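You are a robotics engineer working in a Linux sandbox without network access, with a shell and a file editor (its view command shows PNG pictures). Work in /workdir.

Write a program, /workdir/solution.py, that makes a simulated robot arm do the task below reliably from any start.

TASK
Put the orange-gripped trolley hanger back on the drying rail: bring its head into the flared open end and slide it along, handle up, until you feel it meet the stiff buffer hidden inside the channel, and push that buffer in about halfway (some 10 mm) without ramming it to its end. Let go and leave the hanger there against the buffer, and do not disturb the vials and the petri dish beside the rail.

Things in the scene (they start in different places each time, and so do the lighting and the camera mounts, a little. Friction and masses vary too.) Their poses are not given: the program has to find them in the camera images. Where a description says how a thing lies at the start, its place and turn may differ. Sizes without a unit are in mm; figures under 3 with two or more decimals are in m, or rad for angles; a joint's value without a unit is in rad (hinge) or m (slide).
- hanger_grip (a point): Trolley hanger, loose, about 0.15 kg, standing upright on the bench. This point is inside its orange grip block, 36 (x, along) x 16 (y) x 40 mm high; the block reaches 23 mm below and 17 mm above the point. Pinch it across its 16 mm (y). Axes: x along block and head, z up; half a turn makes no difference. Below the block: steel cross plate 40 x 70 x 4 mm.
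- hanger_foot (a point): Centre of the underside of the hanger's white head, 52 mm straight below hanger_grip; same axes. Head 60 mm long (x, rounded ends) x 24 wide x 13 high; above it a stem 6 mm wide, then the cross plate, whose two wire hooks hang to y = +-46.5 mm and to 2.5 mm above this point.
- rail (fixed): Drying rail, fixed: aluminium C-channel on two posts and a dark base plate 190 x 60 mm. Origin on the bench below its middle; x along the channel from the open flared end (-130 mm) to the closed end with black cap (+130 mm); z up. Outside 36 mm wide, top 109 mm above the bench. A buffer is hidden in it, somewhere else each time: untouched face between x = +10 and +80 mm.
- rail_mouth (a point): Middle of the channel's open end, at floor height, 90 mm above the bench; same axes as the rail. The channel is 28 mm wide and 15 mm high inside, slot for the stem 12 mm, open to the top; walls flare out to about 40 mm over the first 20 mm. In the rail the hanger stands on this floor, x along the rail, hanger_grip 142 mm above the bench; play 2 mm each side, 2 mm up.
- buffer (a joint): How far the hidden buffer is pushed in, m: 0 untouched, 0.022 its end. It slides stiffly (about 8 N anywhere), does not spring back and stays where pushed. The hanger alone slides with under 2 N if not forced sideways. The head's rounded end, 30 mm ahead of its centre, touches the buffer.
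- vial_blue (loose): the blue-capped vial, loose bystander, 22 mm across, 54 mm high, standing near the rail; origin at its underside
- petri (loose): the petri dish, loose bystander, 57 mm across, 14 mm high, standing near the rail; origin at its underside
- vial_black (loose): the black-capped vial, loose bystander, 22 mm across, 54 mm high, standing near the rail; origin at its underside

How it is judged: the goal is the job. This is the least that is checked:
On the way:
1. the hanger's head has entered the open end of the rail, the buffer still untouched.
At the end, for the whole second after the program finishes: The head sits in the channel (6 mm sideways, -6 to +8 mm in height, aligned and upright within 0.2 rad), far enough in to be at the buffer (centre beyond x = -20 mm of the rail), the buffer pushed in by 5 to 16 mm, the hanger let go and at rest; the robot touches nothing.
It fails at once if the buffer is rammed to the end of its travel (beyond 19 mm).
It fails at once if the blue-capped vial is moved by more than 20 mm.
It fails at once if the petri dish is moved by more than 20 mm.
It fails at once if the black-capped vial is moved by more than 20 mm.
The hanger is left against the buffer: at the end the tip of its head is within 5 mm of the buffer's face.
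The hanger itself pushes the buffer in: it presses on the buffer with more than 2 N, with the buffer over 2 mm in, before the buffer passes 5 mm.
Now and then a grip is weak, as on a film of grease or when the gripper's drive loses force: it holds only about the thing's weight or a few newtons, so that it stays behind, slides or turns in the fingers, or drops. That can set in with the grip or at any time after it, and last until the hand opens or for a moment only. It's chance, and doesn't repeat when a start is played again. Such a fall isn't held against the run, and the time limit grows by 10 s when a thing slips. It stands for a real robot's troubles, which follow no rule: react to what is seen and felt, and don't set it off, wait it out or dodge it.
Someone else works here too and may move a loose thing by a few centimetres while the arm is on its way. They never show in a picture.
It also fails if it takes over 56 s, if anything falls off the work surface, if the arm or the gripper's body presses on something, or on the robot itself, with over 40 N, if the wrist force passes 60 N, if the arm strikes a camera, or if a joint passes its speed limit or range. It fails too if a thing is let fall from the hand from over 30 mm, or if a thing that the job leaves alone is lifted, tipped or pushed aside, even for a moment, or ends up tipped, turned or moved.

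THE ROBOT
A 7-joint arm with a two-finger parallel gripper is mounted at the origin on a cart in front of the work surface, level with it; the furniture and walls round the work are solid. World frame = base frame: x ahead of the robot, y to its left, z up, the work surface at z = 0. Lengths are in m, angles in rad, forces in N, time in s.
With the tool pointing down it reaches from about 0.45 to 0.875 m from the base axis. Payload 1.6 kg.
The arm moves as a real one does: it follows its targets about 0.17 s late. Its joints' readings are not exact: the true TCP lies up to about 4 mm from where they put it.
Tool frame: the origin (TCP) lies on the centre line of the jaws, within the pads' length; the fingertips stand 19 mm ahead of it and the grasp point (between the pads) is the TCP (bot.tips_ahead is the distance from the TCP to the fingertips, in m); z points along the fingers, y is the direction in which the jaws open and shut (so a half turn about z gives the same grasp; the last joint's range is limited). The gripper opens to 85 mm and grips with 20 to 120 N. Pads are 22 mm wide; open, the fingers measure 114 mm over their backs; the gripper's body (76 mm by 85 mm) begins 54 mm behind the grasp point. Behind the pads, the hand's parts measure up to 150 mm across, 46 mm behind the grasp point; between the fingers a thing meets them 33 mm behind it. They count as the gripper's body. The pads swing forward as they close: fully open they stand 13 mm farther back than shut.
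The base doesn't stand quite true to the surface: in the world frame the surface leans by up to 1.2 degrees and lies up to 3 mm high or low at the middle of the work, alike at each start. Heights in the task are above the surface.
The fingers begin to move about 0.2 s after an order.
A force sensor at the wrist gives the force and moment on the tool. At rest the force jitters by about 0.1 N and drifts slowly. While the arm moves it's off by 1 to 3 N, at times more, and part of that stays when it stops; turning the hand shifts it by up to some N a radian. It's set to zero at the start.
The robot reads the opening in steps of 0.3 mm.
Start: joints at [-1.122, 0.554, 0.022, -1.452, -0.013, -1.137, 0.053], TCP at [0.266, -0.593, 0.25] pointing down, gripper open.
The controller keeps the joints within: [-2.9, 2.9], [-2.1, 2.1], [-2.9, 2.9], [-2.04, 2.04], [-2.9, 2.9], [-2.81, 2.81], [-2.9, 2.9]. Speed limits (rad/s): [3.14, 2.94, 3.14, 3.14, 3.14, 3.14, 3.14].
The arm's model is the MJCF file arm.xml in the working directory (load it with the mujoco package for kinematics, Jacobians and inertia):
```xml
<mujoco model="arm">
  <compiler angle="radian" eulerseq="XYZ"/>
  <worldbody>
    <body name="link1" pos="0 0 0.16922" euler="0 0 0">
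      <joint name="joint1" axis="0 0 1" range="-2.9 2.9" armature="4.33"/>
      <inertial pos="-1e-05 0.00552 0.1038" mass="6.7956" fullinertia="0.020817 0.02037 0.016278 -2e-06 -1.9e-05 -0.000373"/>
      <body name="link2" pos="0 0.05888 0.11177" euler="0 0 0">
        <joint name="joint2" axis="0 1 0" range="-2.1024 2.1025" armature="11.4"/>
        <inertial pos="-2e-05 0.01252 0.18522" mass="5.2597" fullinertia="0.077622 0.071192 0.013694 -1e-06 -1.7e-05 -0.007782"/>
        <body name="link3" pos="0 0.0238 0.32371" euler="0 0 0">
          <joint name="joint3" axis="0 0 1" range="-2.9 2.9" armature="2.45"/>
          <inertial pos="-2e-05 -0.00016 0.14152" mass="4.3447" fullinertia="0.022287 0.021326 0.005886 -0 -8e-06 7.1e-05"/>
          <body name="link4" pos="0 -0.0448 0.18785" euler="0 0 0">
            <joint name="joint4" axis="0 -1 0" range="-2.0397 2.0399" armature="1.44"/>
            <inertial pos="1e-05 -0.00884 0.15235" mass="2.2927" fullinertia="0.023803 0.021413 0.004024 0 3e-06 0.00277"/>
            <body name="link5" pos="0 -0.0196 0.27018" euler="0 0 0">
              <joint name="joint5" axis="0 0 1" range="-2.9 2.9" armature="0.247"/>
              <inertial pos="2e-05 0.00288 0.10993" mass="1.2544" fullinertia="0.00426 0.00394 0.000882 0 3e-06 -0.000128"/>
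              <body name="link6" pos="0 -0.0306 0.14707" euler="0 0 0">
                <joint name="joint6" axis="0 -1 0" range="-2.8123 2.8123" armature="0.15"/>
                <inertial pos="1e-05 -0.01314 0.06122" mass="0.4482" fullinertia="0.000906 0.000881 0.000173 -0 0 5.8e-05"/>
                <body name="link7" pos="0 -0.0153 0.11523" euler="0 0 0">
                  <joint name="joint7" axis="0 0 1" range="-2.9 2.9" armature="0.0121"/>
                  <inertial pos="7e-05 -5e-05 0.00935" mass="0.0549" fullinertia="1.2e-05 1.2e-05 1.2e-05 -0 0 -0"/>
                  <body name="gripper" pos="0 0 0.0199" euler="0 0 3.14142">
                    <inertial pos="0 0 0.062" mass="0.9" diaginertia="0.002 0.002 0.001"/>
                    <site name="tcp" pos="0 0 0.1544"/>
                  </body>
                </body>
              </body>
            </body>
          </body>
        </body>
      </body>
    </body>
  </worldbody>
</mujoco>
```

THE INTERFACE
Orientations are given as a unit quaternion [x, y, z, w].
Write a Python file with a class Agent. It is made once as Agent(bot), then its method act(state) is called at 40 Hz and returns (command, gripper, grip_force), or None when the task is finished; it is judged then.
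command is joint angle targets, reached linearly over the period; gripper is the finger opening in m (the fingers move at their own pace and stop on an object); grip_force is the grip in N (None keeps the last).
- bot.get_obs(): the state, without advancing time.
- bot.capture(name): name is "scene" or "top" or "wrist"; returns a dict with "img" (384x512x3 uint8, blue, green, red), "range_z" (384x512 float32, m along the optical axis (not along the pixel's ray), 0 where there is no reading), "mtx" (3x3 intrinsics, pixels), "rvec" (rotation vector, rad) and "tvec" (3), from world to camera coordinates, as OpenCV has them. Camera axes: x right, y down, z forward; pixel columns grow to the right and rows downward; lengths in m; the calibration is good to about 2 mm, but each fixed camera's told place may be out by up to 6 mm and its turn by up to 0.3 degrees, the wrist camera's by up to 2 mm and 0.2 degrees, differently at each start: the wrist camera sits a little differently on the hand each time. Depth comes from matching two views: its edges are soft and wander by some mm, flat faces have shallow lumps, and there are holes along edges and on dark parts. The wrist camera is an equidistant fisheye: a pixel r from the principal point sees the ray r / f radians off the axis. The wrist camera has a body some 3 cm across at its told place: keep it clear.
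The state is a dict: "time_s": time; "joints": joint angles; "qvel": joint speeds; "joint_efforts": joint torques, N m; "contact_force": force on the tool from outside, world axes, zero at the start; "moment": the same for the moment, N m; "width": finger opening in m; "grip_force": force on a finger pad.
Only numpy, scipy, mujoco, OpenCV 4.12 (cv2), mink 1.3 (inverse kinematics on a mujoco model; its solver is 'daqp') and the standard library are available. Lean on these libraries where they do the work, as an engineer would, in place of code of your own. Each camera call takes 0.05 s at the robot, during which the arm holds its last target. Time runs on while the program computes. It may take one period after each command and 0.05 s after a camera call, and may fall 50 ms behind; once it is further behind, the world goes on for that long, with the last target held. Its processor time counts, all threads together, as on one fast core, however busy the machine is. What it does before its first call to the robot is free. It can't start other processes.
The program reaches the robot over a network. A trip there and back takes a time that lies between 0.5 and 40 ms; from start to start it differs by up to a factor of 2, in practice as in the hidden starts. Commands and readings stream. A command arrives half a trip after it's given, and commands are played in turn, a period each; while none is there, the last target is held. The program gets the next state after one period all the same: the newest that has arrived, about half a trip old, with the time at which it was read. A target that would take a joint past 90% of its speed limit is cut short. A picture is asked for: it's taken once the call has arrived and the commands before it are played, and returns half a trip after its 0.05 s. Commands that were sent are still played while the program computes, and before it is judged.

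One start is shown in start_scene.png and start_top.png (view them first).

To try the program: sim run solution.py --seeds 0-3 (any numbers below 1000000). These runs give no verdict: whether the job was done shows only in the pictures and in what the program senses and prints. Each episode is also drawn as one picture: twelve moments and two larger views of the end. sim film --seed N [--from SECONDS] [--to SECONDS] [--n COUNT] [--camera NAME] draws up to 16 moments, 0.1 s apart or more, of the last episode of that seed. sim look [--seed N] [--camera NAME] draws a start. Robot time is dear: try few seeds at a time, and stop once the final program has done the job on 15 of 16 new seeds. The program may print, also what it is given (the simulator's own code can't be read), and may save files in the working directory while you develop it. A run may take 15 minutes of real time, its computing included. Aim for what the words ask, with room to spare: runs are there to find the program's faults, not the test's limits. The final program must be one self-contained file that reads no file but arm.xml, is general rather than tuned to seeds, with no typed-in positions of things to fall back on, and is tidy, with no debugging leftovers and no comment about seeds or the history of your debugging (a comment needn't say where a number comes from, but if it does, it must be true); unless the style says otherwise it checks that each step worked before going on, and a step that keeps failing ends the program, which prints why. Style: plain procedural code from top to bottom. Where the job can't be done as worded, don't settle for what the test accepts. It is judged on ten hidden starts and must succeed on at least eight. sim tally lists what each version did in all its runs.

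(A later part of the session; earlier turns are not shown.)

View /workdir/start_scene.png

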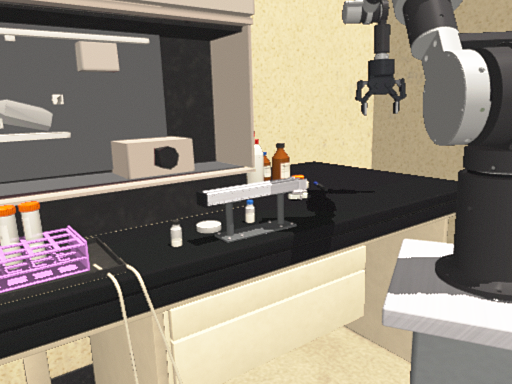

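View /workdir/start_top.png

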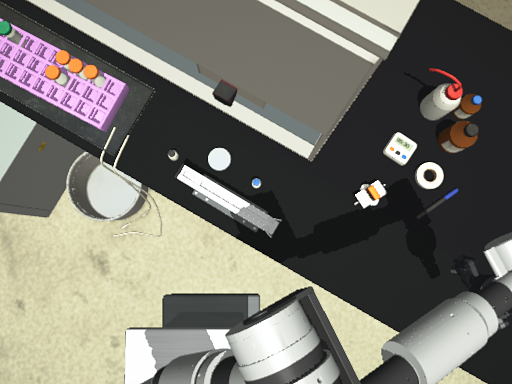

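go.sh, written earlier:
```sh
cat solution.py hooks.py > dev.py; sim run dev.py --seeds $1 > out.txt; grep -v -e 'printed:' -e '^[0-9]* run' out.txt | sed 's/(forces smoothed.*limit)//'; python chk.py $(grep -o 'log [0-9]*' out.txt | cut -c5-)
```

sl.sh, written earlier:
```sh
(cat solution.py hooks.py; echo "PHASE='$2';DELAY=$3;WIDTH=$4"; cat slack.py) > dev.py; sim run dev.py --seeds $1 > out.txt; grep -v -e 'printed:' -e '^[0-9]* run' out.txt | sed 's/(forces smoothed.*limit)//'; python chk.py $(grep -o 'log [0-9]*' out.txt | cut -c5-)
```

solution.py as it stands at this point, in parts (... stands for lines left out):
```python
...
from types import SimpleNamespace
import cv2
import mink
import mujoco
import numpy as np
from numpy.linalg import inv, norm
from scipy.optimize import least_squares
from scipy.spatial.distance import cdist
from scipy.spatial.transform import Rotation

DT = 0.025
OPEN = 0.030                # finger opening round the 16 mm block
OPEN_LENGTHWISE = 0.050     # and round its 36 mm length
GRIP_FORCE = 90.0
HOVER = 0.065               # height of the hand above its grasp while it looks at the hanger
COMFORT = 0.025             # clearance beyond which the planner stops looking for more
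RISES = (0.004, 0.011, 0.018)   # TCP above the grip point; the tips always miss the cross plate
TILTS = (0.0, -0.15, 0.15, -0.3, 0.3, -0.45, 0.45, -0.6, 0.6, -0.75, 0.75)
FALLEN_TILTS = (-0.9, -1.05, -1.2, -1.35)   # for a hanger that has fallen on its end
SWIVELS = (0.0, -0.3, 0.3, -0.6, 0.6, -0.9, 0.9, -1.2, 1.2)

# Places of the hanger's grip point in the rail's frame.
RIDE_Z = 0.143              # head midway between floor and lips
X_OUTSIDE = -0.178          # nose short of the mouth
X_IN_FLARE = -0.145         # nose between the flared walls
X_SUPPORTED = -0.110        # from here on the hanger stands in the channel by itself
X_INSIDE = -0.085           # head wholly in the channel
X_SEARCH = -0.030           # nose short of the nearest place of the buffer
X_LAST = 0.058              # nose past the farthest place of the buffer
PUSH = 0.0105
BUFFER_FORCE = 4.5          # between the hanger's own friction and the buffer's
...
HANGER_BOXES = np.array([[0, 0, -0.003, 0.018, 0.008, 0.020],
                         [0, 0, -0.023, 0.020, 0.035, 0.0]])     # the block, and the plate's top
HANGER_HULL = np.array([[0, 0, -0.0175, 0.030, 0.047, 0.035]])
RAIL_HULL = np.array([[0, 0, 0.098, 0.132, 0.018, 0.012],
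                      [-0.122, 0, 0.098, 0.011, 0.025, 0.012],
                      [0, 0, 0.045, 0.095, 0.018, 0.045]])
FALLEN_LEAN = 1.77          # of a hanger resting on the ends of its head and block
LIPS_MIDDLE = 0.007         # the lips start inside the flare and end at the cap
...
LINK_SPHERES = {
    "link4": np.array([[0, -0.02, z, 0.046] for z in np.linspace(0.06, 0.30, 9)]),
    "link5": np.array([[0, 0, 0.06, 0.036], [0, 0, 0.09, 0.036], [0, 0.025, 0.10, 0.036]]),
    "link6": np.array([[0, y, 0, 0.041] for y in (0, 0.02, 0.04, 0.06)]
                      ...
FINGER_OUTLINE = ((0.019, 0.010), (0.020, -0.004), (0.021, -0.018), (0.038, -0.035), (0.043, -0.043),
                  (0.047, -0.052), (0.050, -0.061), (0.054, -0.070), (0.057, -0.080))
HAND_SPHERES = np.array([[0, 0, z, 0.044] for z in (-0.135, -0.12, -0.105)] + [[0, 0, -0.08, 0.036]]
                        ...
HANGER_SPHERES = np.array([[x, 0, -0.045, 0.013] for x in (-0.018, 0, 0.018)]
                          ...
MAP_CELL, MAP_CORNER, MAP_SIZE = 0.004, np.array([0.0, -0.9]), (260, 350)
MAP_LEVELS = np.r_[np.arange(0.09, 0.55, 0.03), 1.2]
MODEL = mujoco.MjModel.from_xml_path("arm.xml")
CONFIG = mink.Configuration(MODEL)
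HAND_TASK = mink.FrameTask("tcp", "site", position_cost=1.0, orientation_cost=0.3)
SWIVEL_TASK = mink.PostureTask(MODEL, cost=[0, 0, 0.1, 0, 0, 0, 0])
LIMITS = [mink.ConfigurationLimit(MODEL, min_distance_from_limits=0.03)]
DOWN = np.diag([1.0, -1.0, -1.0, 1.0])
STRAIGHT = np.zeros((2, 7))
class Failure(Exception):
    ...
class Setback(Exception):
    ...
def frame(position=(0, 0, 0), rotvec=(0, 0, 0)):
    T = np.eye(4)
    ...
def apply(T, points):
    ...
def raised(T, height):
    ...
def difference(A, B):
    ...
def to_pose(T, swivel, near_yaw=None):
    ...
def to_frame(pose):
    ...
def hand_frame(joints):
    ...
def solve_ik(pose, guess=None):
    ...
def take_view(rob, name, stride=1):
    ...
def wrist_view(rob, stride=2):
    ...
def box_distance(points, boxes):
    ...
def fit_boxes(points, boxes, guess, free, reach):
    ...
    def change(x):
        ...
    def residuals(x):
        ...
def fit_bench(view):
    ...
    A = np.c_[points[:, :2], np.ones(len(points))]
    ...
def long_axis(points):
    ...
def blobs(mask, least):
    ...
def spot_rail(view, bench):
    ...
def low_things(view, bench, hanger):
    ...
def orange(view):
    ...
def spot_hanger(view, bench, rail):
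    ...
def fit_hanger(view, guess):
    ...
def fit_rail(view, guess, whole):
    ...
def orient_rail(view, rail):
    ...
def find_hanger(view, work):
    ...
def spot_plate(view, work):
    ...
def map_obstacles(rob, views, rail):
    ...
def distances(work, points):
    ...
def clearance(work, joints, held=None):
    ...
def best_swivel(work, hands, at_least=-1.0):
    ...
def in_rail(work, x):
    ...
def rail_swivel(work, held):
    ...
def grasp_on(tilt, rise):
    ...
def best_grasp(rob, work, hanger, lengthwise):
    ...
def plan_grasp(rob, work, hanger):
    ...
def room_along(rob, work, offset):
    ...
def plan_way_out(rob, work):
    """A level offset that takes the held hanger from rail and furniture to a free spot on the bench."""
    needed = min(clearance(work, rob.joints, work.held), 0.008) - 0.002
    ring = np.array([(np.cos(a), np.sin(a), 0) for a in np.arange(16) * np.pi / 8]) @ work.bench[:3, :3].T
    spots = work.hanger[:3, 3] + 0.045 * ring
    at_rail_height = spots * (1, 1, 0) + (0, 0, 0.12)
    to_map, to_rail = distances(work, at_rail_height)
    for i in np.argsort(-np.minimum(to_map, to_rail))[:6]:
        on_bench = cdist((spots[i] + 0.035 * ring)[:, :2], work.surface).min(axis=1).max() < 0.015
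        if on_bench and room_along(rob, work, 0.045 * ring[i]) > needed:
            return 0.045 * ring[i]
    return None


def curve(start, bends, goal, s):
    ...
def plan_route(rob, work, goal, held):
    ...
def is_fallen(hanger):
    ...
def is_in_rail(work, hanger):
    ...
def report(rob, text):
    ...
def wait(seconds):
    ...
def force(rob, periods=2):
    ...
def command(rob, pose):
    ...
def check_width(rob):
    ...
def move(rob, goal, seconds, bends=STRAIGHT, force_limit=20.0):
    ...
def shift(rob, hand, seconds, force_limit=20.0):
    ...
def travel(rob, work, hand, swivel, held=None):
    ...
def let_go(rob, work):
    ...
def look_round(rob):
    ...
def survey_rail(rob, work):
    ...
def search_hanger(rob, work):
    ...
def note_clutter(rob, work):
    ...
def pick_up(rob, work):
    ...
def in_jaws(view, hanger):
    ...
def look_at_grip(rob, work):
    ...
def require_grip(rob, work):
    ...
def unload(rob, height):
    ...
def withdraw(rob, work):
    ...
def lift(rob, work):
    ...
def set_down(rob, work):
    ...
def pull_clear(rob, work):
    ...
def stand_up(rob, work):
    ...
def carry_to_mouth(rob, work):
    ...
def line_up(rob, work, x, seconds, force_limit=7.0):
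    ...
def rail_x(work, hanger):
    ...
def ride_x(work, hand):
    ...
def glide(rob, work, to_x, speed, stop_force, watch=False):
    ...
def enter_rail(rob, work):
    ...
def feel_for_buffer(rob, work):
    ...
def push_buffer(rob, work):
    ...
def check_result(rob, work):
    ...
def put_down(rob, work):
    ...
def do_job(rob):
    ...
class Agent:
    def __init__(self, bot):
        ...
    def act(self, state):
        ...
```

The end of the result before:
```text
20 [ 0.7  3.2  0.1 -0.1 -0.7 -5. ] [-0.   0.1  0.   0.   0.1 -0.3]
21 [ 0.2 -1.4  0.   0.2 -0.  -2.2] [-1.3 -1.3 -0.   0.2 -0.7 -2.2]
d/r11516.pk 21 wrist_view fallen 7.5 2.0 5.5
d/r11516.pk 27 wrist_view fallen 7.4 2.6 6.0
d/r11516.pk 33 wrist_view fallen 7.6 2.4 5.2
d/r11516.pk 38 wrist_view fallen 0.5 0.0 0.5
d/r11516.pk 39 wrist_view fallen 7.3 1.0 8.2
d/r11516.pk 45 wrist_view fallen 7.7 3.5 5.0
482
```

```bash
cd /workdir && sh sl.sh 102 enter_rail 1.6 0.0162
```

```text
seed 102: ran (56.86 s, 1.21 s of it while the program computed)
  peaks : {'wrist_N': 16.89, 'joint_speed': 0.7}; upsets: ['hanger was moved 26 mm at 4.5 s']
     10.8 s: grasped the hanger
       SLACK at 15.4167
     17.1 s: the hanger has slid out of the grasp
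     19.3 s: searching for the hanger
     25.6 s: grasped the hanger
     33.0 s: stood the hanger up
     40.1 s: grasped the hanger
     46.2 s: the head is in the channel
     51.8 s: met the buffer with the hanger at x = 24.3 mm
     55.4 s: done: the hanger stands 9.6 mm past its first touch of the buffer
    log 11516
seed 102 drawn, picture: /workdir/pics/film_72_102.png
11516 before [(53, 77), (100, 112), (125, 128), (134, 136)] after [(51, 86), (101, 111), (125, 127)] hanger [ 33.8  -0.6 142.4] tilt -0.0
     {'ente': ([-1.0, -0.8, -0.7], [0.7, 0.6, 1.8]), 'feel': ([-8.1, -0.7, -0.6], [0.5, 0.4, 2.0]), 'push': ([-8.7, -1.0, -2.2], [-2.7, 0.3, 2.0])}
```

```bash
cd /workdir && md5sum solution.py && sim run solution.py --seeds 300-307 | tee f1.txt | grep -v printed: | sed 's/(forces smoothed.*limit)//'
```

```text
eda0631310857f3a0101850798c3bd29  solution.py
seed 300: ran (24.42 s, 0.13 s of it while the program computed)
  peaks : {'wrist_N': 8.89, 'joint_speed': 0.64}; upsets: ['hanger was moved 15 mm at 1.6 s']
      7.0 s: grasped the hanger
     13.5 s: the head is in the channel
     19.4 s: met the buffer with the hanger at x = 30.2 mm
     23.0 s: done: the hanger stands 9.4 mm past its first touch of the buffer
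seed 301: ran (14.52 s, 1.77 s of it while the program computed)
  peaks : {'wrist_N': 17.56, 'joint_speed': 0.59}; upsets: ['hanger was moved 23 mm at 1.6 s']
     10.5 s: grasped the hanger
     13.2 s: giving up: the hanger is boxed in and there is no free spot beside it
seed 302: ran (21.46 s, 0.13 s of it while the program computed)
  peaks : {'wrist_N': 11.96, 'joint_speed': 0.57}; upsets: ['hanger was moved 35 mm at 1.7 s']
      7.3 s: grasped the hanger
     13.3 s: the head is in the channel
     16.5 s: met the buffer with the hanger at x = -12.4 mm
     20.1 s: done: the hanger stands 9.8 mm past its first touch of the buffer
seed 303: ran (32.81 s, 0.13 s of it while the program computed)
  peaks : {'wrist_N': 15.1, 'joint_speed': 0.7}
      8.5 s: grasped the hanger
      9.2 s: the hanger slipped by 11.4 mm and 0.00 rad
      9.2 s: the grip doesn't hold
     14.6 s: grasped the hanger
     21.6 s: the head is in the channel
     27.8 s: met the buffer with the hanger at x = 36.0 mm
     31.4 s: done: the hanger stands 8.0 mm past its first touch of the buffer
seed 304: ran (29.97 s, 0.52 s of it while the program computed)
  peaks : {'wrist_N': 11.63, 'joint_speed': 0.69}
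      8.9 s: grasped the hanger
      9.6 s: the hanger slipped by 11.5 mm and 0.01 rad
      9.6 s: the grip doesn't hold
     15.0 s: grasped the hanger
     21.6 s: the head is in the channel
     25.0 s: met the buffer with the hanger at x = -9.1 mm
     28.6 s: done: the hanger stands 9.9 mm past its first touch of the buffer
seed 305: ran (21.56 s, 0.19 s of it while the program computed)
  peaks : {'wrist_N': 19.67, 'joint_speed': 0.65}; upsets: ['hanger was moved 32 mm at 1.3 s']
      7.5 s: grasped the hanger
     13.6 s: the head is in the channel
     16.6 s: met the buffer with the hanger at x = -17.9 mm
     20.1 s: done: the hanger stands 9.6 mm past its first touch of the buffer
seed 306: ran (32.2 s, 0.41 s of it while the program computed)
  peaks : {'wrist_N': 14.16, 'joint_speed': 0.69}; upsets: ['hanger was moved 31 mm at 1.8 s']
      8.3 s: grasped the hanger
     14.2 s: the head is in the channel
     21.2 s: the hanger slipped by 3.7 mm and 0.04 rad
     21.2 s: met the buffer with the hanger at x = 45.8 mm
     21.2 s: the grip doesn't hold
     26.2 s: grasped the hanger
     30.8 s: done: the hanger stands 9.4 mm past its first touch of the buffer
seed 307: ran (24.27 s, 0.53 s of it while the program computed)
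  peaks : {'wrist_N': 8.55, 'joint_speed': 0.66}
      8.8 s: grasped the hanger
     15.6 s: the head is in the channel
     19.3 s: met the buffer with the hanger at x = -5.2 mm
     22.9 s: done: the hanger stands 9.3 mm past its first touch of the buffer
seed 300 drawn, picture: /workdir/pics/film_80_300.png
seed 301 drawn, picture: /workdir/pics/film_80_301.png
seed 302 drawn, picture: /workdir/pics/film_80_302.png
seed 303 drawn, picture: /workdir/pics/film_80_303.png
seed 304 drawn, picture: /workdir/pics/film_80_304.png
seed 305 drawn, picture: /workdir/pics/film_80_305.png
seed 306 drawn, picture: /workdir/pics/film_80_306.png
seed 307 drawn, picture: /workdir/pics/film_80_307.png
8 run
```

View /workdir/pics/film_80_301.png

```bash
cd /workdir && sh go.sh 301; sim look --seed 301 --camera top; cat mc.py u.py
```

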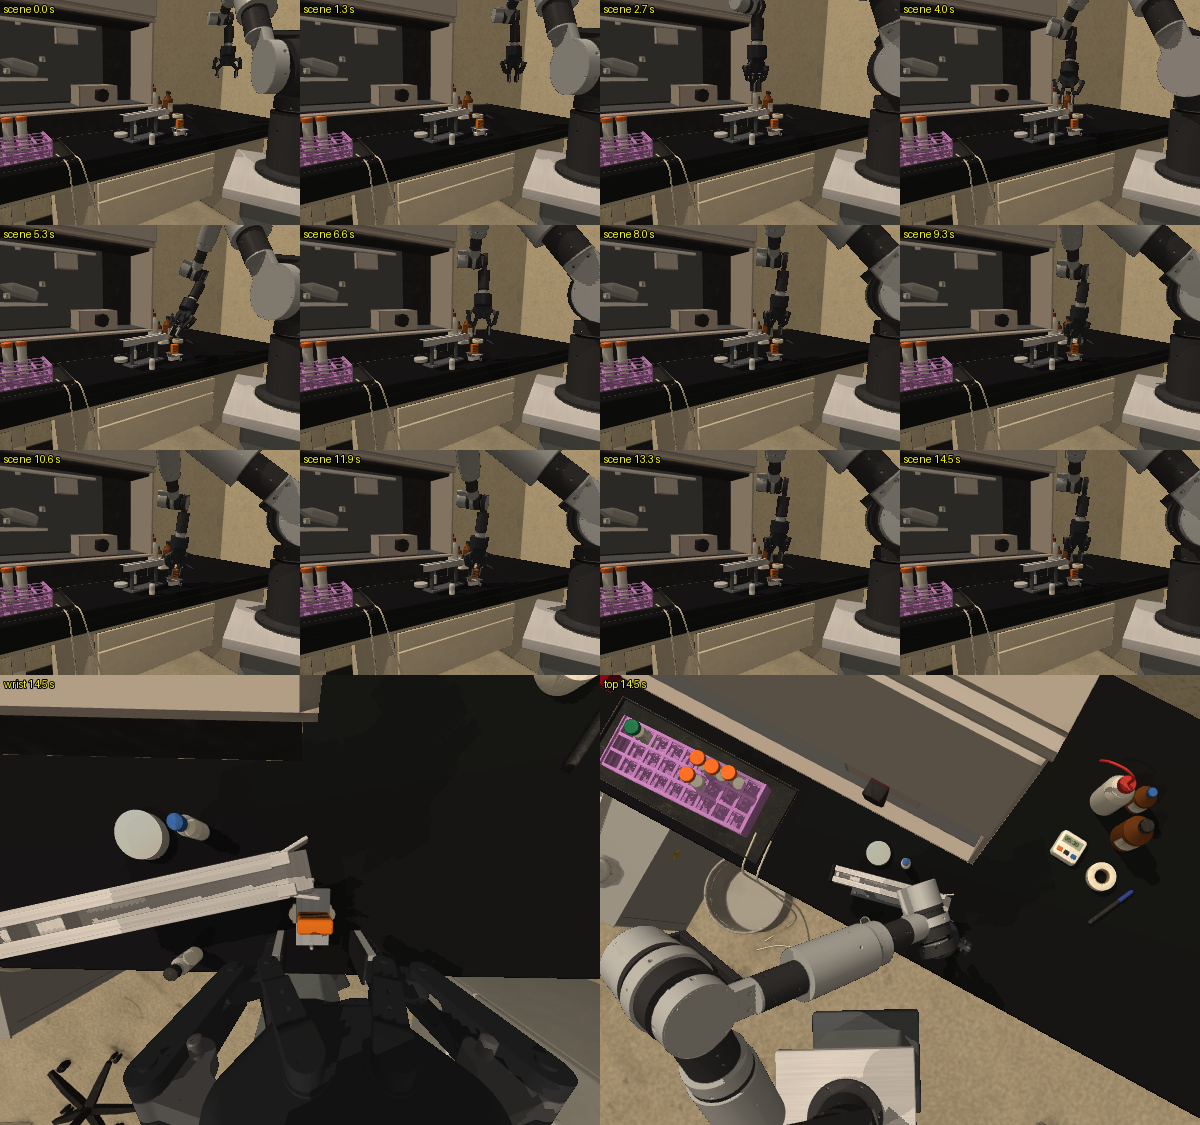

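```text
seed 301: ran (14.5 s, 1.78 s of it while the program computed)
  peaks : {'wrist_N': 19.14, 'joint_speed': 0.63}; upsets: ['hanger was moved 23 mm at 1.6 s']
       tight False 11 0.004 -0.3 0.47 [-130.   60.   52.]
       tight True 24 0.004 -0.9 -0.16 [-130.   55.   52.]
       tight True 24 0.004 -0.9 -0.16 [-130.   55.   52.]
       tight True 25 0.004 -0.9 -0.16 [-129.   57.   52.]
     10.5 s: grasped the hanger
     13.2 s: giving up: the hanger is boxed in and there is no free spot beside it
    log 13254
seed 301 drawn, picture: /workdir/pics/film_81_301.png
13254 before [(67, 90), (115, 126), (136, 138)] after [] hanger [-129.2   57.3   51.6] tilt -0.17
     {}
picture: /workdir/pics/look_47.png
from off import *
import sys
from multiprocessing import Pool
a=np.radians(59);n=np.array([np.sin(a),-np.cos(a),0]);e=np.array([np.cos(a),np.sin(a),0])
def one(i):
    rg=np.random.default_rng(i);k=i%15;rob,w=load(k)
    if w.rail[1,0]<0:w.rail=w.rail@S.frame(rotvec=(0,0,np.pi))
    while 1:
        N_,E_=rg.uniform(.43,.69),rg.uniform(-.2,.15);p=N_*n+E_*e
        dc=np.hypot(max(.625-N_,0),max(.033-E_,0));p[2]=w.hanger[2,3]
        dr=S.box_distance(S.apply(np.linalg.inv(w.rail),p[None]*[1,1,0]+[0,0,.1]),S.RAIL_HULL)[0]
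        if dc>.055 and dr>.053 and np.hypot(*p[:2])>.44 and (dc<.12 or dr<.08 or rg.random()<.15):break
    w.hanger=S.frame(p,(0,0,rg.uniform(0,6.3)));o=[];t=time.process_time()
    try:r=chain(rob,w,o);ok=1
    except S.Failure as x:r=f'{o} {x}';ok=0
    return ok,time.process_time()-t,f'{i} k{k} n{N_:.3f} e{E_:.3f} dc{dc:.3f} dr{dr:.3f} {r}'
if __name__=='__main__':
    R=Pool(4).map(one,range(int(sys.argv[1])))
    print(sum(r[0] for r in R),len(R),np.percentile([r[1] for r in R],[50,90,100]))
    import re
    for ok,t,s in R:
        if not ok or t>5 or min(int(x) for x in re.findall(r'\[(-?\d+)mm',s))<4 or max(float(x) for x in re.findall(r'T([\d.]+)',s))>5.5:print(ok,round(t,1),s)
import pickle,numpy as np,cv2,mujoco
from scipy.spatial.transform import Rotation as Rot
np.set_printoptions(precision=4,suppress=True,linewidth=160)
M=mujoco.MjModel.from_xml_path('arm.xml');D=mujoco.MjData(M)
def fk(q):
    D.qpos[:]=q;mujoco.mj_kinematics(M,D);return D.site_xpos[0].copy(),D.site_xmat[0].reshape(3,3).copy()
def cloud(c,fish=False):
    K=c['mtx'];v,u=np.mgrid[:384,:512];x=(u-K[0,2])/K[0,0];y=(v-K[1,2])/K[1,1]
    if fish:
        r=np.hypot(x,y)+1e-9;s=np.tan(np.minimum(r,1.5))/r;x=x*s;y=y*s
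    z=c['range_z'];P=np.dstack([x*z,y*z,z]);R=cv2.Rodrigues(c['rvec'])[0]
    return (P-c['tvec'])@R,z>0
def plot(sets,ax,ay,x0,y0,s,N=500,step=50):
    im=np.zeros((N,N,3),np.uint8)
    for k in range(0,N,step):
        im[k]=60;im[:,k]=60
        cv2.putText(im,f'{(x0+k*s)*1e3:.0f}',(k,N-5),0,.35,(255,255,255));cv2.putText(im,f'{(y0+(N-k)*s)*1e3:.0f}',(0,k),0,.35,(255,255,255))
    for Q,col in sets:
        j=((Q[:,ax]-x0)/s).astype(int);i=(N-(Q[:,ay]-y0)/s).astype(int);k=(i>=0)&(i<N)&(j>=0)&(j<N)
        im[i[k],j[k]]=col if np.ndim(col)==1 else col[k]
    return im
def turbo(z,a,b): return cv2.applyColorMap(np.clip((z-a)/(b-a)*255,0,255).astype(np.uint8)[:,None],cv2.COLORMAP_TURBO)[:,0]
def smooth(c,t=.012):
    z=c['range_z'];k=np.ones((3,3),np.uint8);return (z>0)&(cv2.dilate(z,k)-cv2.erode(np.where(z>0,z,9).astype(np.float32),k)<t*z+.002)
```

```bash
cd /workdir && cat off.py; cat > t3.py <<'E'
from u import *
import sys,solution as S
from types import SimpleNamespace as N
inv=np.linalg.inv
log,caps,w=pickle.load(open(f'd/r{sys.argv[1]}.pk','rb'))
it=iter(caps)
rob=N(bot=N(capture=lambda n:next(it)[3],tips_ahead=.019),rays={},state=log[0][0],joints=log[0][0]['joints'])
g=S.look_round(rob)
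try: next(g)
except StopIteration as e: W=e.value
for k,v in w.items(): setattr(W,k,v)
k=[i for i,c in enumerate(caps) if 'note_clutter' in c[2]][0]
st=caps[k][1];l=[l for l in log if l[0]['time_s']<=st['time_s']][-2]
rob.state=st;rob.pose=l[1];rob.joints=S.solve_ik(l[1],st['joints'])[0];W.held=l[3][1];rob.bot.capture=lambda n:caps[k][3]
S.note_clutter(rob,W)
print(rob.pose,rob.joints,len(W.clutter),S.clearance(W,rob.joints,W.held))
ring = np.array([(np.cos(a), np.sin(a), 0) for a in np.arange(16) * np.pi / 8]) @ W.bench[:3, :3].T
spots = W.hanger[:3, 3] + 0.045 * ring
m,r=S.distances(W,spots*(1,1,0)+(0,0,.12))
for i in np.argsort(-np.minimum(m,r)):
    print(i,(inv(W.rail)[:3,:3]@ring[i]).round(1),round(m[i],3),round(r[i],3),'edge',S.cdist((spots[i] + 0.035 * ring)[:, :2], W.surface).min(axis=1).max().round(3),round(S.room_along(rob,W,.045*ring[i]),3))
print(S.plan_way_out(rob,W))
Q=S.apply(inv(W.rail),np.c_[W.surface,np.zeros(len(W.surface))])
cv2.imwrite('m.png',plot([(Q,np.array([120,120,120])),(S.apply(inv(W.rail),W.clutter),np.array([0,255,0])),(S.apply(inv(W.rail),spots),np.array([0,0,255]))],0,1,-.35,-.25,.0006,N=800))
E
python t3.py 13254
```

View /workdir/m.png

```text
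from u import *
import solution as S,time
from types import SimpleNamespace as N
def load(k):
    d=pickle.load(open(f'd/c{k}.pk','rb'))
    rob=N(bot=N(capture=lambda n:d[n],tips_ahead=.019),rays={},forces=[],state=d['st'],joints=d['st']['joints'])
    rob.pose=S.to_pose(S.hand_frame(rob.joints),rob.joints[2])
    try: next(S.look_round(rob))
    except StopIteration as e: return rob,e.value
def go(rob,w,hand,sw,held=None):
    g=S.to_pose(hand,sw);t=time.process_time();b,T=S.plan_route(rob,w,g,held)
    q=rob.joints;c=1
    for s in np.linspace(0,1,50):q=S.solve_ik(S.curve(rob.pose,b,g,s),q)[0];c=min(c,S.clearance(w,q,held))
    rob.pose,rob.joints=g,q;return f'[{c*1e3:.0f}mm T{T:.1f} cpu{time.process_time()-t:.1f}]'
def chain(rob,w,o):
    outward=np.sign(w.rail[:2,1]@w.rail[:2,3]);ac=w.rail@S.frame(rotvec=(0,0,outward*np.pi/2))
    hands=[ac@S.frame((-b,0,.21))@S.DOWN for b in(.05,.075,.03,.1)]
    (c,sw),h=max(((S.best_swivel(w,[h]),h) for h in hands),key=lambda o:o[0][0]);o+=[f'survey {c*1e3:.0f} {sw}',go(rob,w,h,sw)]
    t=time.process_time();g=S.plan_grasp(rob,w,w.hanger);held=np.linalg.inv(g.hand)@g.hanger
    o+=[f'grasp {g.room*1e3:.0f} sw{g.swivel} tilt{S.to_pose(g.hand,0)[4]:.1f} cpu{time.process_time()-t:.1f}',go(rob,w,S.raised(g.hand,.065),g.swivel)]
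    S.command(rob,S.to_pose(S.raised(g.hand,.09),g.swivel))
    c,sw=S.rail_swivel(w,held);o+=[f'rail {c*1e3:.0f} {sw}',go(rob,w,S.in_rail(w,S.X_OUTSIDE)@np.linalg.inv(held),sw,held)]
    return ' '.join(o)
if __name__=='__main__':
  ims=[]
  for k in range(15):
    t=time.process_time();rob,w=load(k);t=time.process_time()-t
    if w.rail[1,0]<0:w.rail=w.rail@S.frame(rotvec=(0,0,np.pi))
    o=[]
    try:r=chain(rob,w,o)
    except S.Failure as e:r=(o,e)
    print(k,round(t,2),w.hanger[:3,3],r)
    if k<6:ims.append(cv2.resize(cv2.applyColorMap(((w.obstacles==0).sum(0)*15).astype(np.uint8),cv2.COLORMAP_TURBO)[::-1,::-1],None,fx=1.2,fy=1.2))
  cv2.imwrite('m.png',np.vstack([np.hstack(ims[:3]),np.hstack(ims[3:])]))
[ 0.4141 -0.2212  0.0634 -0.4743 -0.1687  0.0164 -0.9   ] [ 0.1388  0.878  -0.9    -1.9896  1.2132 -0.7173 -1.0463] 314 0.034593249413822566
7 [0.1 1.  0. ] 0.2 0.076 edge 0.003 -1.0
8 [-0.3  1.  -0. ] 0.196 0.075 edge 0.004 -1.0
6 [0.5 0.9 0. ] 0.199 0.072 edge 0.003 -1.0
9 [-0.6  0.8 -0. ] 0.187 0.071 edge 0.003 -1.0
10 [-0.9  0.5 -0. ] 0.176 0.064 edge 0.004 -1.0
5 [0.8 0.6 0. ] 0.192 0.063 edge 0.003 -1.0
11 [-1.   0.1 -0. ] 0.158 0.054 edge 0.004 0.033
4 [1.  0.3 0. ] 0.182 0.052 edge 0.003 -1.0
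12 [-1.  -0.3 -0. ] 0.142 0.043 edge 0.004 0.002
3 [ 1.  -0.1  0. ] 0.167 0.035 edge 0.009 -0.02
13 [-0.8 -0.6 -0. ] 0.127 0.031 edge 0.006 -0.029
2 [ 0.9 -0.5  0. ] 0.147 0.019 edge 0.007 -0.043
14 [-0.5 -0.9 -0. ] 0.114 0.018 edge 0.008 -0.037
1 [ 0.6 -0.8  0. ] 0.133 0.007 edge 0.004 -0.033
15 [-0.1 -1.  -0. ] 0.113 0.007 edge 0.008 -0.039
0 [ 0.3 -1.   0. ] 0.118 0.006 edge 0.005 -0.039
None
```

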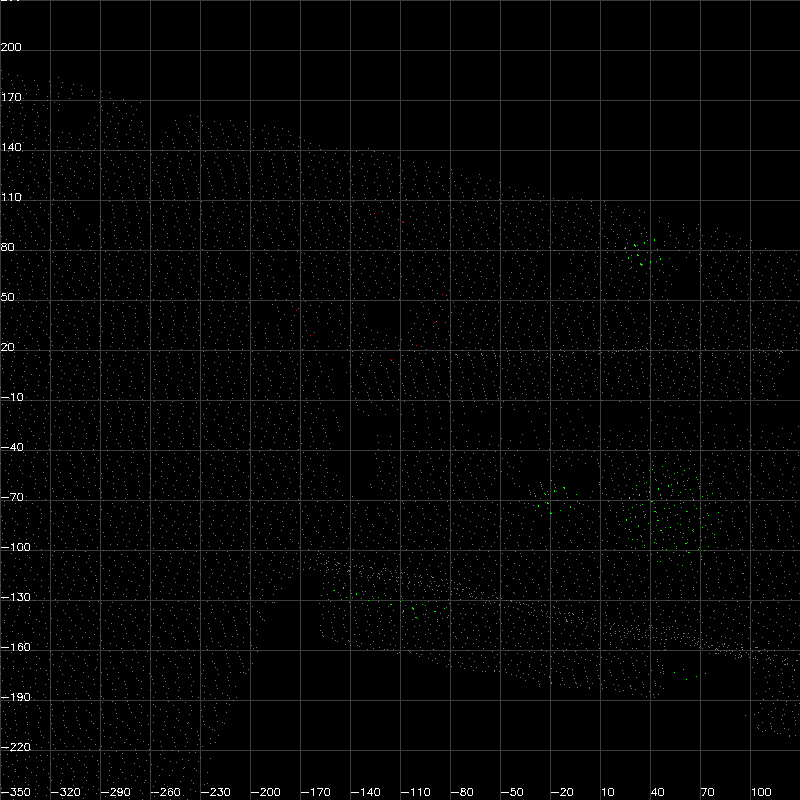

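```bash
cd /workdir && python - <<'E'
s=open('solution.py').read()
def r(a,b):
    global s
    assert s.count(a)==1,a
    s=s.replace(a,b)
r("""    spots = work.hanger[:3, 3] + 0.045 * ring
    at_rail_height = spots * (1, 1, 0) + (0, 0, 0.12)
    to_map, to_rail = distances(work, at_rail_height)
    for i in np.argsort(-np.minimum(to_map, to_rail))[:6]:
        on_bench = cdist((spots[i] + 0.035 * ring)[:, :2], work.surface).min(axis=1).max() < 0.015
        if on_bench and room_along(rob, work, 0.045 * ring[i]) > needed:
            return 0.045 * ring[i]
    return None
""","""    offsets = np.vstack([np.zeros(3), 0.025 * ring, 0.05 * ring])
    spots = work.hanger[:3, 3] + offsets
    to_map, to_rail = distances(work, spots * (1, 1, 0) + (0, 0, 0.12))
    freedom = np.minimum(to_map, to_rail) - np.maximum(NEAR_REACH - norm(spots[:, :2], axis=1), 0)
    for i in np.argsort(-freedom):
        if freedom[i] < freedom[0] + 0.005:
            return None
        on_bench = cdist((spots[i] + 0.035 * ring)[:, :2], work.surface).min(axis=1).max() < 0.015
        if on_bench and room_along(rob, work, offsets[i]) > needed:
            return offsets[i]
""")
r("""COMFORT = 0.025 ""","""NEAR_REACH = 0.47           # nearer the base than this, the arm has little choice of grasps
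COMFORT = 0.025 """)
open('solution.py','w').write(s)
E
python t3.py 13254 | tail -1
cat > mc2.py <<'E'
from off import *
import sys,re
from multiprocessing import Pool
inv=np.linalg.inv
a=np.radians(59);n=np.array([np.sin(a),-np.cos(a),0]);e=np.array([np.cos(a),np.sin(a),0])
def at(rob,hand,sw):
    rob.pose=S.to_pose(hand,sw);rob.joints=S.solve_ik(rob.pose,rob.joints)[0]
def out(rob,w,o):
    f=S.plan_way_out(rob,w)
    o+=['way',None if f is None else (inv(w.rail)[:3,:3]@f*1e3).round().tolist()]
    if f is None: return False
    w.hanger=S.frame(f)@w.hanger;at(rob,S.frame(f)@S.to_frame(rob.pose),rob.pose[6]);return True
def chain2(rob,w,o):
    outward=np.sign(w.rail[:2,1]@w.rail[:2,3]);ac=w.rail@S.frame(rotvec=(0,0,outward*np.pi/2))
    hands=[ac@S.frame((-b,0,.21))@S.DOWN for b in(.05,.075,.03,.1)]
    (c,sw),h=max(((S.best_swivel(w,[h]),h) for h in hands),key=lambda o:o[0][0]);go(rob,w,h,sw)
    for _ in range(3):
        w.held=None
        g=S.plan_grasp(rob,w,w.hanger);held=inv(g.hand)@g.hanger
        o+=[f'grasp{"L" if g.lengthwise else ""} {g.room*1e3:.0f}',go(rob,w,S.raised(g.hand,.065),g.swivel)]
        w.held=held
        if not g.lengthwise: break
        at(rob,S.raised(g.hand,.005),g.swivel)
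        if not out(rob,w,o): raise S.Failure('boxed')
        at(rob,S.raised(S.to_frame(rob.pose),.06),g.swivel)
    else: raise S.Failure('loop')
    at(rob,S.raised(g.hand,.012),g.swivel);rest=np.array([0,0,.079])
    if S.room_along(rob,w,rest)<.01:
        out(rob,w,o);r=S.room_along(rob,w,rest);o+=[f'lift {r*1e3:.0f}']
        if r<-.004: raise S.Failure('lift')
    at(rob,S.frame(rest)@S.to_frame(rob.pose),g.swivel)
    c,sw=S.rail_swivel(w,held);o+=[f'rail {c*1e3:.0f}',go(rob,w,S.in_rail(w,S.X_OUTSIDE)@inv(held),sw,held)]
def one(i):
    rg=np.random.default_rng(i);k=i%15;rob,w=load(k)
    if w.rail[1,0]<0:w.rail=w.rail@S.frame(rotvec=(0,0,np.pi))
    while 1:
        q=np.array([rg.uniform(-.24,-.08),rg.uniform(.045,.13)*rg.choice([-1,1]),.052]);p=S.apply(w.rail,q);N_,E_=p@n,p@e
        dc=np.hypot(max(.625-N_,0),max(.033-E_,0))
        dr=S.box_distance(q[None]*[1,1,0]+[0,0,.1],S.RAIL_HULL)[0]
        if dc>.06 and dr>.028 and np.hypot(*p[:2])>.45 and N_>.43:break
    w.hanger=w.bench@S.frame((*p[:2],.052),(0,0,rg.uniform(0,6.3)));o=[];t=time.process_time()
    try:chain2(rob,w,o);ok=1
    except S.Failure as x:o+=[str(x)];ok=0
    return ok,time.process_time()-t,f'{i} k{k} {(q*1e3).round()} r{np.hypot(*p[:2]):.3f} dc{dc:.3f} dr{dr:.3f} '+' '.join(map(str,o))
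if __name__=='__main__':
    R=Pool(4).map(one,range(int(sys.argv[1])))
    print(sum(r[0] for r in R),len(R),np.percentile([r[1] for r in R],[50,90,100]))
    for ok,t,s in R:
        if not ok or 'way' in s or t>5:print(ok,round(t,1),s)
E
OMP_NUM_THREADS=1 python mc2.py 200
```

```text
[-0.0191 -0.0462 -0.0005]
192 200 [0.5104 1.2863 3.8029]
1 0.9 6 k6 [-180. -129.   52.] r0.576 dc0.063 dr0.114 graspL 25 [38mm T1.2 cpu0.0] way [-4.0, 25.0, -0.0] grasp 25 [49mm T1.7 cpu0.0] rail 25 [28mm T0.8 cpu0.0]
1 1.3 9 k9 [-101.  -69.   52.] r0.534 dc0.122 dr0.046 grasp 10 [29mm T2.4 cpu0.2] way [40.0, -30.0, 0.0] lift -4 rail 25 [-4mm T2.8 cpu0.3]
1 0.8 15 k0 [-89.  47.  52.] r0.497 dc0.177 dr0.029 grasp 10 [11mm T0.7 cpu0.0] way [11.0, 22.0, -0.0] lift 36 rail 25 [28mm T2.8 cpu0.3]
1 0.9 17 k2 [-105.  -59.   52.] r0.556 dc0.097 dr0.034 grasp 13 [20mm T2.2 cpu0.2] way [35.0, -35.0, 0.0] lift -1 rail 25 [-1mm T2.1 cpu0.2]
1 1.8 28 k13 [-144.  -52.   52.] r0.552 dc0.117 dr0.029 graspL 10 [5mm T2.1 cpu0.2] way [-37.0, -34.0, -0.0] grasp 23 [28mm T0.9 cpu0.0] rail 25 [28mm T2.8 cpu0.5]
1 1.1 31 k1 [-95.  51.  52.] r0.477 dc0.189 dr0.030 grasp 5 [6mm T1.6 cpu0.0] way [15.0, 20.0, 0.0] lift 29 rail 25 [28mm T3.5 cpu0.5]
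1 0.4 42 k12 [-128.   53.   52.] r0.492 dc0.135 dr0.028 grasp 17 [23mm T1.2 cpu0.0] way [-43.0, 25.0, 0.0] lift 70 rail 17 [17mm T1.0 cpu0.0]
1 1.0 44 k14 [-85. -59.  52.] r0.579 dc0.061 dr0.041 grasp -0 [20mm T0.8 cpu0.0] way [19.0, -16.0, -0.0] lift -3 rail 25 [-3mm T2.7 cpu0.3]
0 1.9 45 k0 [-116.  -60.   52.] r0.597 dc0.067 dr0.035 graspL 14 [26mm T2.5 cpu0.3] way [22.0, -11.0, 0.0] graspL 25 [29mm T0.5 cpu0.0] way [50.0, -4.0, -0.0] graspL 25 [39mm T0.5 cpu0.0] way None boxed
1 1.5 46 k1 [-95.  52.  52.] r0.476 dc0.190 dr0.031 graspL 21 [21mm T1.1 cpu0.0] way [15.0, 20.0, 0.0] graspL 25 [61mm T0.5 cpu0.0] way [25.0, 4.0, 0.0] grasp 16 [62mm T1.7 cpu0.0] rail 25 [21mm T1.9 cpu0.2]
1 1.3 51 k6 [-89. -71.  52.] r0.548 dc0.121 dr0.051 graspL 25 [30mm T0.9 cpu0.0] way [-30.0, -40.0, 0.0] grasp 25 [31mm T1.5 cpu0.0] rail 25 [26mm T3.0 cpu0.5]
1 1.5 53 k8 [-91. -54.  52.] r0.524 dc0.105 dr0.035 graspL 14 [14mm T1.3 cpu0.0] way [35.0, -36.0, -0.0] grasp 13 [24mm T1.3 cpu0.0] rail 25 [5mm T3.8 cpu0.6]
0 0.9 54 k9 [-148.  -52.   52.] r0.504 dc0.139 dr0.031 grasp 14 [10mm T1.9 cpu0.2] way [-30.0, -40.0, 0.0] lift -4 lift
1 0.7 61 k1 [-166.  -52.   52.] r0.551 dc0.088 dr0.042 graspL 25 [23mm T2.2 cpu0.2] way [-49.0, -8.0, 0.0] grasp 24 [20mm T1.6 cpu0.1] rail 25 [24mm T0.8 cpu0.0]
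1 0.8 68 k8 [-129.  -56.   52.] r0.529 dc0.097 dr0.031 graspL 25 [25mm T2.3 cpu0.0] way [-36.0, -35.0, 0.0] grasp 25 [9mm T1.8 cpu0.1] rail 25 [21mm T1.4 cpu0.0]
1 0.2 74 k14 [-156.   45.   52.] r0.467 dc0.160 dr0.031 grasp 23 [20mm T1.6 cpu0.0] way [-50.0, -4.0, 0.0] lift 66 rail 25 [28mm T0.7 cpu0.0]
1 0.9 79 k4 [-148.  -63.   52.] r0.564 dc0.087 dr0.041 graspL 20 [26mm T2.0 cpu0.2] way [-50.0, -5.0, -0.0] grasp 24 [39mm T1.4 cpu0.0] rail 25 [24mm T0.9 cpu0.0]
1 1.4 85 k10 [-113.  -65.   52.] r0.539 dc0.092 dr0.040 graspL 21 [21mm T0.9 cpu0.0] way [46.0, -19.0, 0.0] grasp 13 [38mm T1.3 cpu0.0] rail 25 [9mm T4.1 cpu0.6]
1 0.4 92 k2 [-144.  -51.   52.] r0.544 dc0.098 dr0.029 grasp 25 [27mm T2.3 cpu0.0] way [-46.0, -19.0, 0.0] lift 18 rail 25 [18mm T0.8 cpu0.0]
0 0.5 106 k1 [-83. -48.  52.] r0.573 dc0.090 dr0.030 grasp 8 [14mm T2.9 cpu0.0] way [40.0, -29.0, -0.0] lift -5 lift
1 0.9 110 k5 [-109.  -77.   52.] r0.566 dc0.061 dr0.052 graspL 23 [23mm T2.5 cpu0.2] way [-49.0, -8.0, -0.0] grasp 23 [20mm T1.6 cpu0.1] rail 25 [21mm T0.8 cpu0.0]
1 1.0 114 k9 [-124.  -57.   52.] r0.515 dc0.134 dr0.032 graspL 25 [20mm T1.6 cpu0.1] way [-12.0, -48.0, 0.0] grasp 18 [19mm T1.5 cpu0.0] rail 25 [15mm T1.1 cpu0.1]
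1 1.5 119 k14 [-155.  -52.   52.] r0.565 dc0.063 dr0.035 graspL 19 [32mm T2.1 cpu0.0] way [-48.0, 15.0, 0.0] grasp 25 [29mm T3.7 cpu0.3] rail 25 [28mm T3.3 cpu0.4]
1 1.1 121 k1 [-139.  -70.   52.] r0.576 dc0.069 dr0.046 graspL 16 [24mm T2.2 cpu0.2] way [-49.0, -8.0, 0.0] grasp 24 [19mm T2.1 cpu0.1] rail 25 [19mm T0.7 cpu0.0]
1 1.5 126 k6 [-83. -55.  52.] r0.536 dc0.137 dr0.037 graspL 8 [7mm T2.8 cpu0.2] way [7.0, -49.0, -0.0] grasp 25 [5mm T1.6 cpu0.0] rail 25 [27mm T2.0 cpu0.3]
1 1.1 129 k9 [-93. -69.  52.] r0.537 dc0.122 dr0.048 graspL 25 [33mm T0.9 cpu0.0] way [13.0, -21.0, 0.0] grasp 25 [31mm T1.3 cpu0.0] rail 25 [28mm T1.7 cpu0.3]
1 0.1 135 k0 [-151.   59.   52.] r0.475 dc0.175 dr0.038 grasp 25 [24mm T1.2 cpu0.0] way [-50.0, 4.0, 0.0] lift 61 rail 25 [28mm T1.2 cpu0.0]
1 1.4 139 k4 [-82. -60.  52.] r0.581 dc0.094 dr0.042 graspL 6 [15mm T2.0 cpu0.2] way [-44.0, -24.0, -0.0] grasp 16 [8mm T1.3 cpu0.0] rail 25 [18mm T2.5 cpu0.3]
1 0.4 145 k10 [-144.  -68.   52.] r0.543 dc0.084 dr0.044 grasp 13 [11mm T1.6 cpu0.0] way [-50.0, -1.0, -0.0] lift 13 rail 25 [13mm T0.6 cpu0.0]
1 3.8 149 k14 [-104.   57.   52.] r0.461 dc0.175 dr0.033 graspL 10 [11mm T1.1 cpu0.0] way [50.0, 4.0, -0.0] grasp 8 [26mm T2.4 cpu0.1] way [44.0, 23.0, -0.0] lift 43 rail 17 [8mm T5.7 cpu2.7]
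1 0.8 151 k1 [-163.  -46.   52.] r0.546 dc0.094 dr0.037 graspL 25 [32mm T2.1 cpu0.2] way [-49.0, -8.0, 0.0] grasp 25 [22mm T1.3 cpu0.0] rail 25 [27mm T1.1 cpu0.0]
1 0.8 152 k2 [-117.  -55.   52.] r0.550 dc0.099 dr0.030 grasp 20 [22mm T2.6 cpu0.2] way [35.0, -35.0, 0.0] lift -1 rail 25 [-4mm T2.6 cpu0.3]
1 0.5 154 k4 [-169.   45.   52.] r0.454 dc0.195 dr0.041 graspL 25 [29mm T1.8 cpu0.0] way [-44.0, -24.0, -0.0] grasp 25 [67mm T1.3 cpu0.0] rail 25 [28mm T1.3 cpu0.0]
1 0.5 155 k5 [-137.  -66.   52.] r0.553 dc0.074 dr0.041 grasp 11 [13mm T2.0 cpu0.1] way [-42.0, -27.0, -0.0] lift 3 rail 25 [3mm T0.7 cpu0.0]
1 1.5 158 k8 [-156.  -54.   52.] r0.531 dc0.100 dr0.038 graspL 25 [24mm T2.1 cpu0.0] way [-46.0, -19.0, 0.0] grasp 25 [16mm T4.0 cpu0.4] rail 25 [23mm T3.5 cpu0.6]
0 1.3 165 k0 [-159.  -49.   52.] r0.582 dc0.068 dr0.035 graspL 9 [11mm T1.1 cpu0.1] way [-24.0, -8.0, 0.0] graspL 7 [9mm T0.5 cpu0.0] way None boxed
0 1.1 166 k1 [-125.  -59.   52.] r0.569 dc0.079 dr0.034 graspL 5 [18mm T1.1 cpu0.0] way [13.0, -21.0, -0.0] graspL 24 [21mm T0.5 cpu0.0] way None boxed
1 1.2 169 k4 [-127.  -62.   52.] r0.568 dc0.090 dr0.037 graspL 12 [25mm T1.8 cpu0.1] way [-50.0, -5.0, -0.0] grasp 18 [20mm T3.4 cpu0.3] rail 25 [24mm T0.6 cpu0.0]
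0 1.1 170 k5 [-84. -47.  52.] r0.540 dc0.090 dr0.029 graspL 14 [16mm T0.8 cpu0.0] way [41.0, -29.0, 0.0] graspL 23 [27mm T0.5 cpu0.0] way None boxed
1 3.1 178 k13 [-118.  -69.   52.] r0.573 dc0.106 dr0.044 grasp 25 [26mm T1.9 cpu0.2] way [45.0, -21.0, -0.0] lift 19 rail 25 [21mm T7.1 cpu2.3]
0 0.9 189 k9 [-108.  -57.   52.] r0.520 dc0.134 dr0.032 grasp 15 [13mm T1.9 cpu0.2] way [26.0, -43.0, 0.0] lift -8 lift
1 0.6 190 k10 [-155.  -52.   52.] r0.528 dc0.098 dr0.035 grasp 12 [6mm T2.0 cpu0.1] way [-46.0, -20.0, -0.0] lift 7 rail 25 [7mm T0.6 cpu0.0]
1 1.8 192 k12 [-136.   68.   52.] r0.479 dc0.147 dr0.043 grasp 25 [23mm T1.7 cpu0.1] way [-43.0, 25.0, 0.0] lift 103 rail 25 [28mm T4.2 cpu1.4]
1 0.9 194 k14 [-84.  54.  52.] r0.468 dc0.174 dr0.036 graspL 25 [25mm T1.1 cpu0.0] way [44.0, 23.0, -0.0] grasp 20 [65mm T1.5 cpu0.0] rail 25 [24mm T1.6 cpu0.2]
0 0.6 196 k1 [-92.  54.  52.] r0.475 dc0.193 dr0.035 there is no room for the hand to grasp the hanger
```

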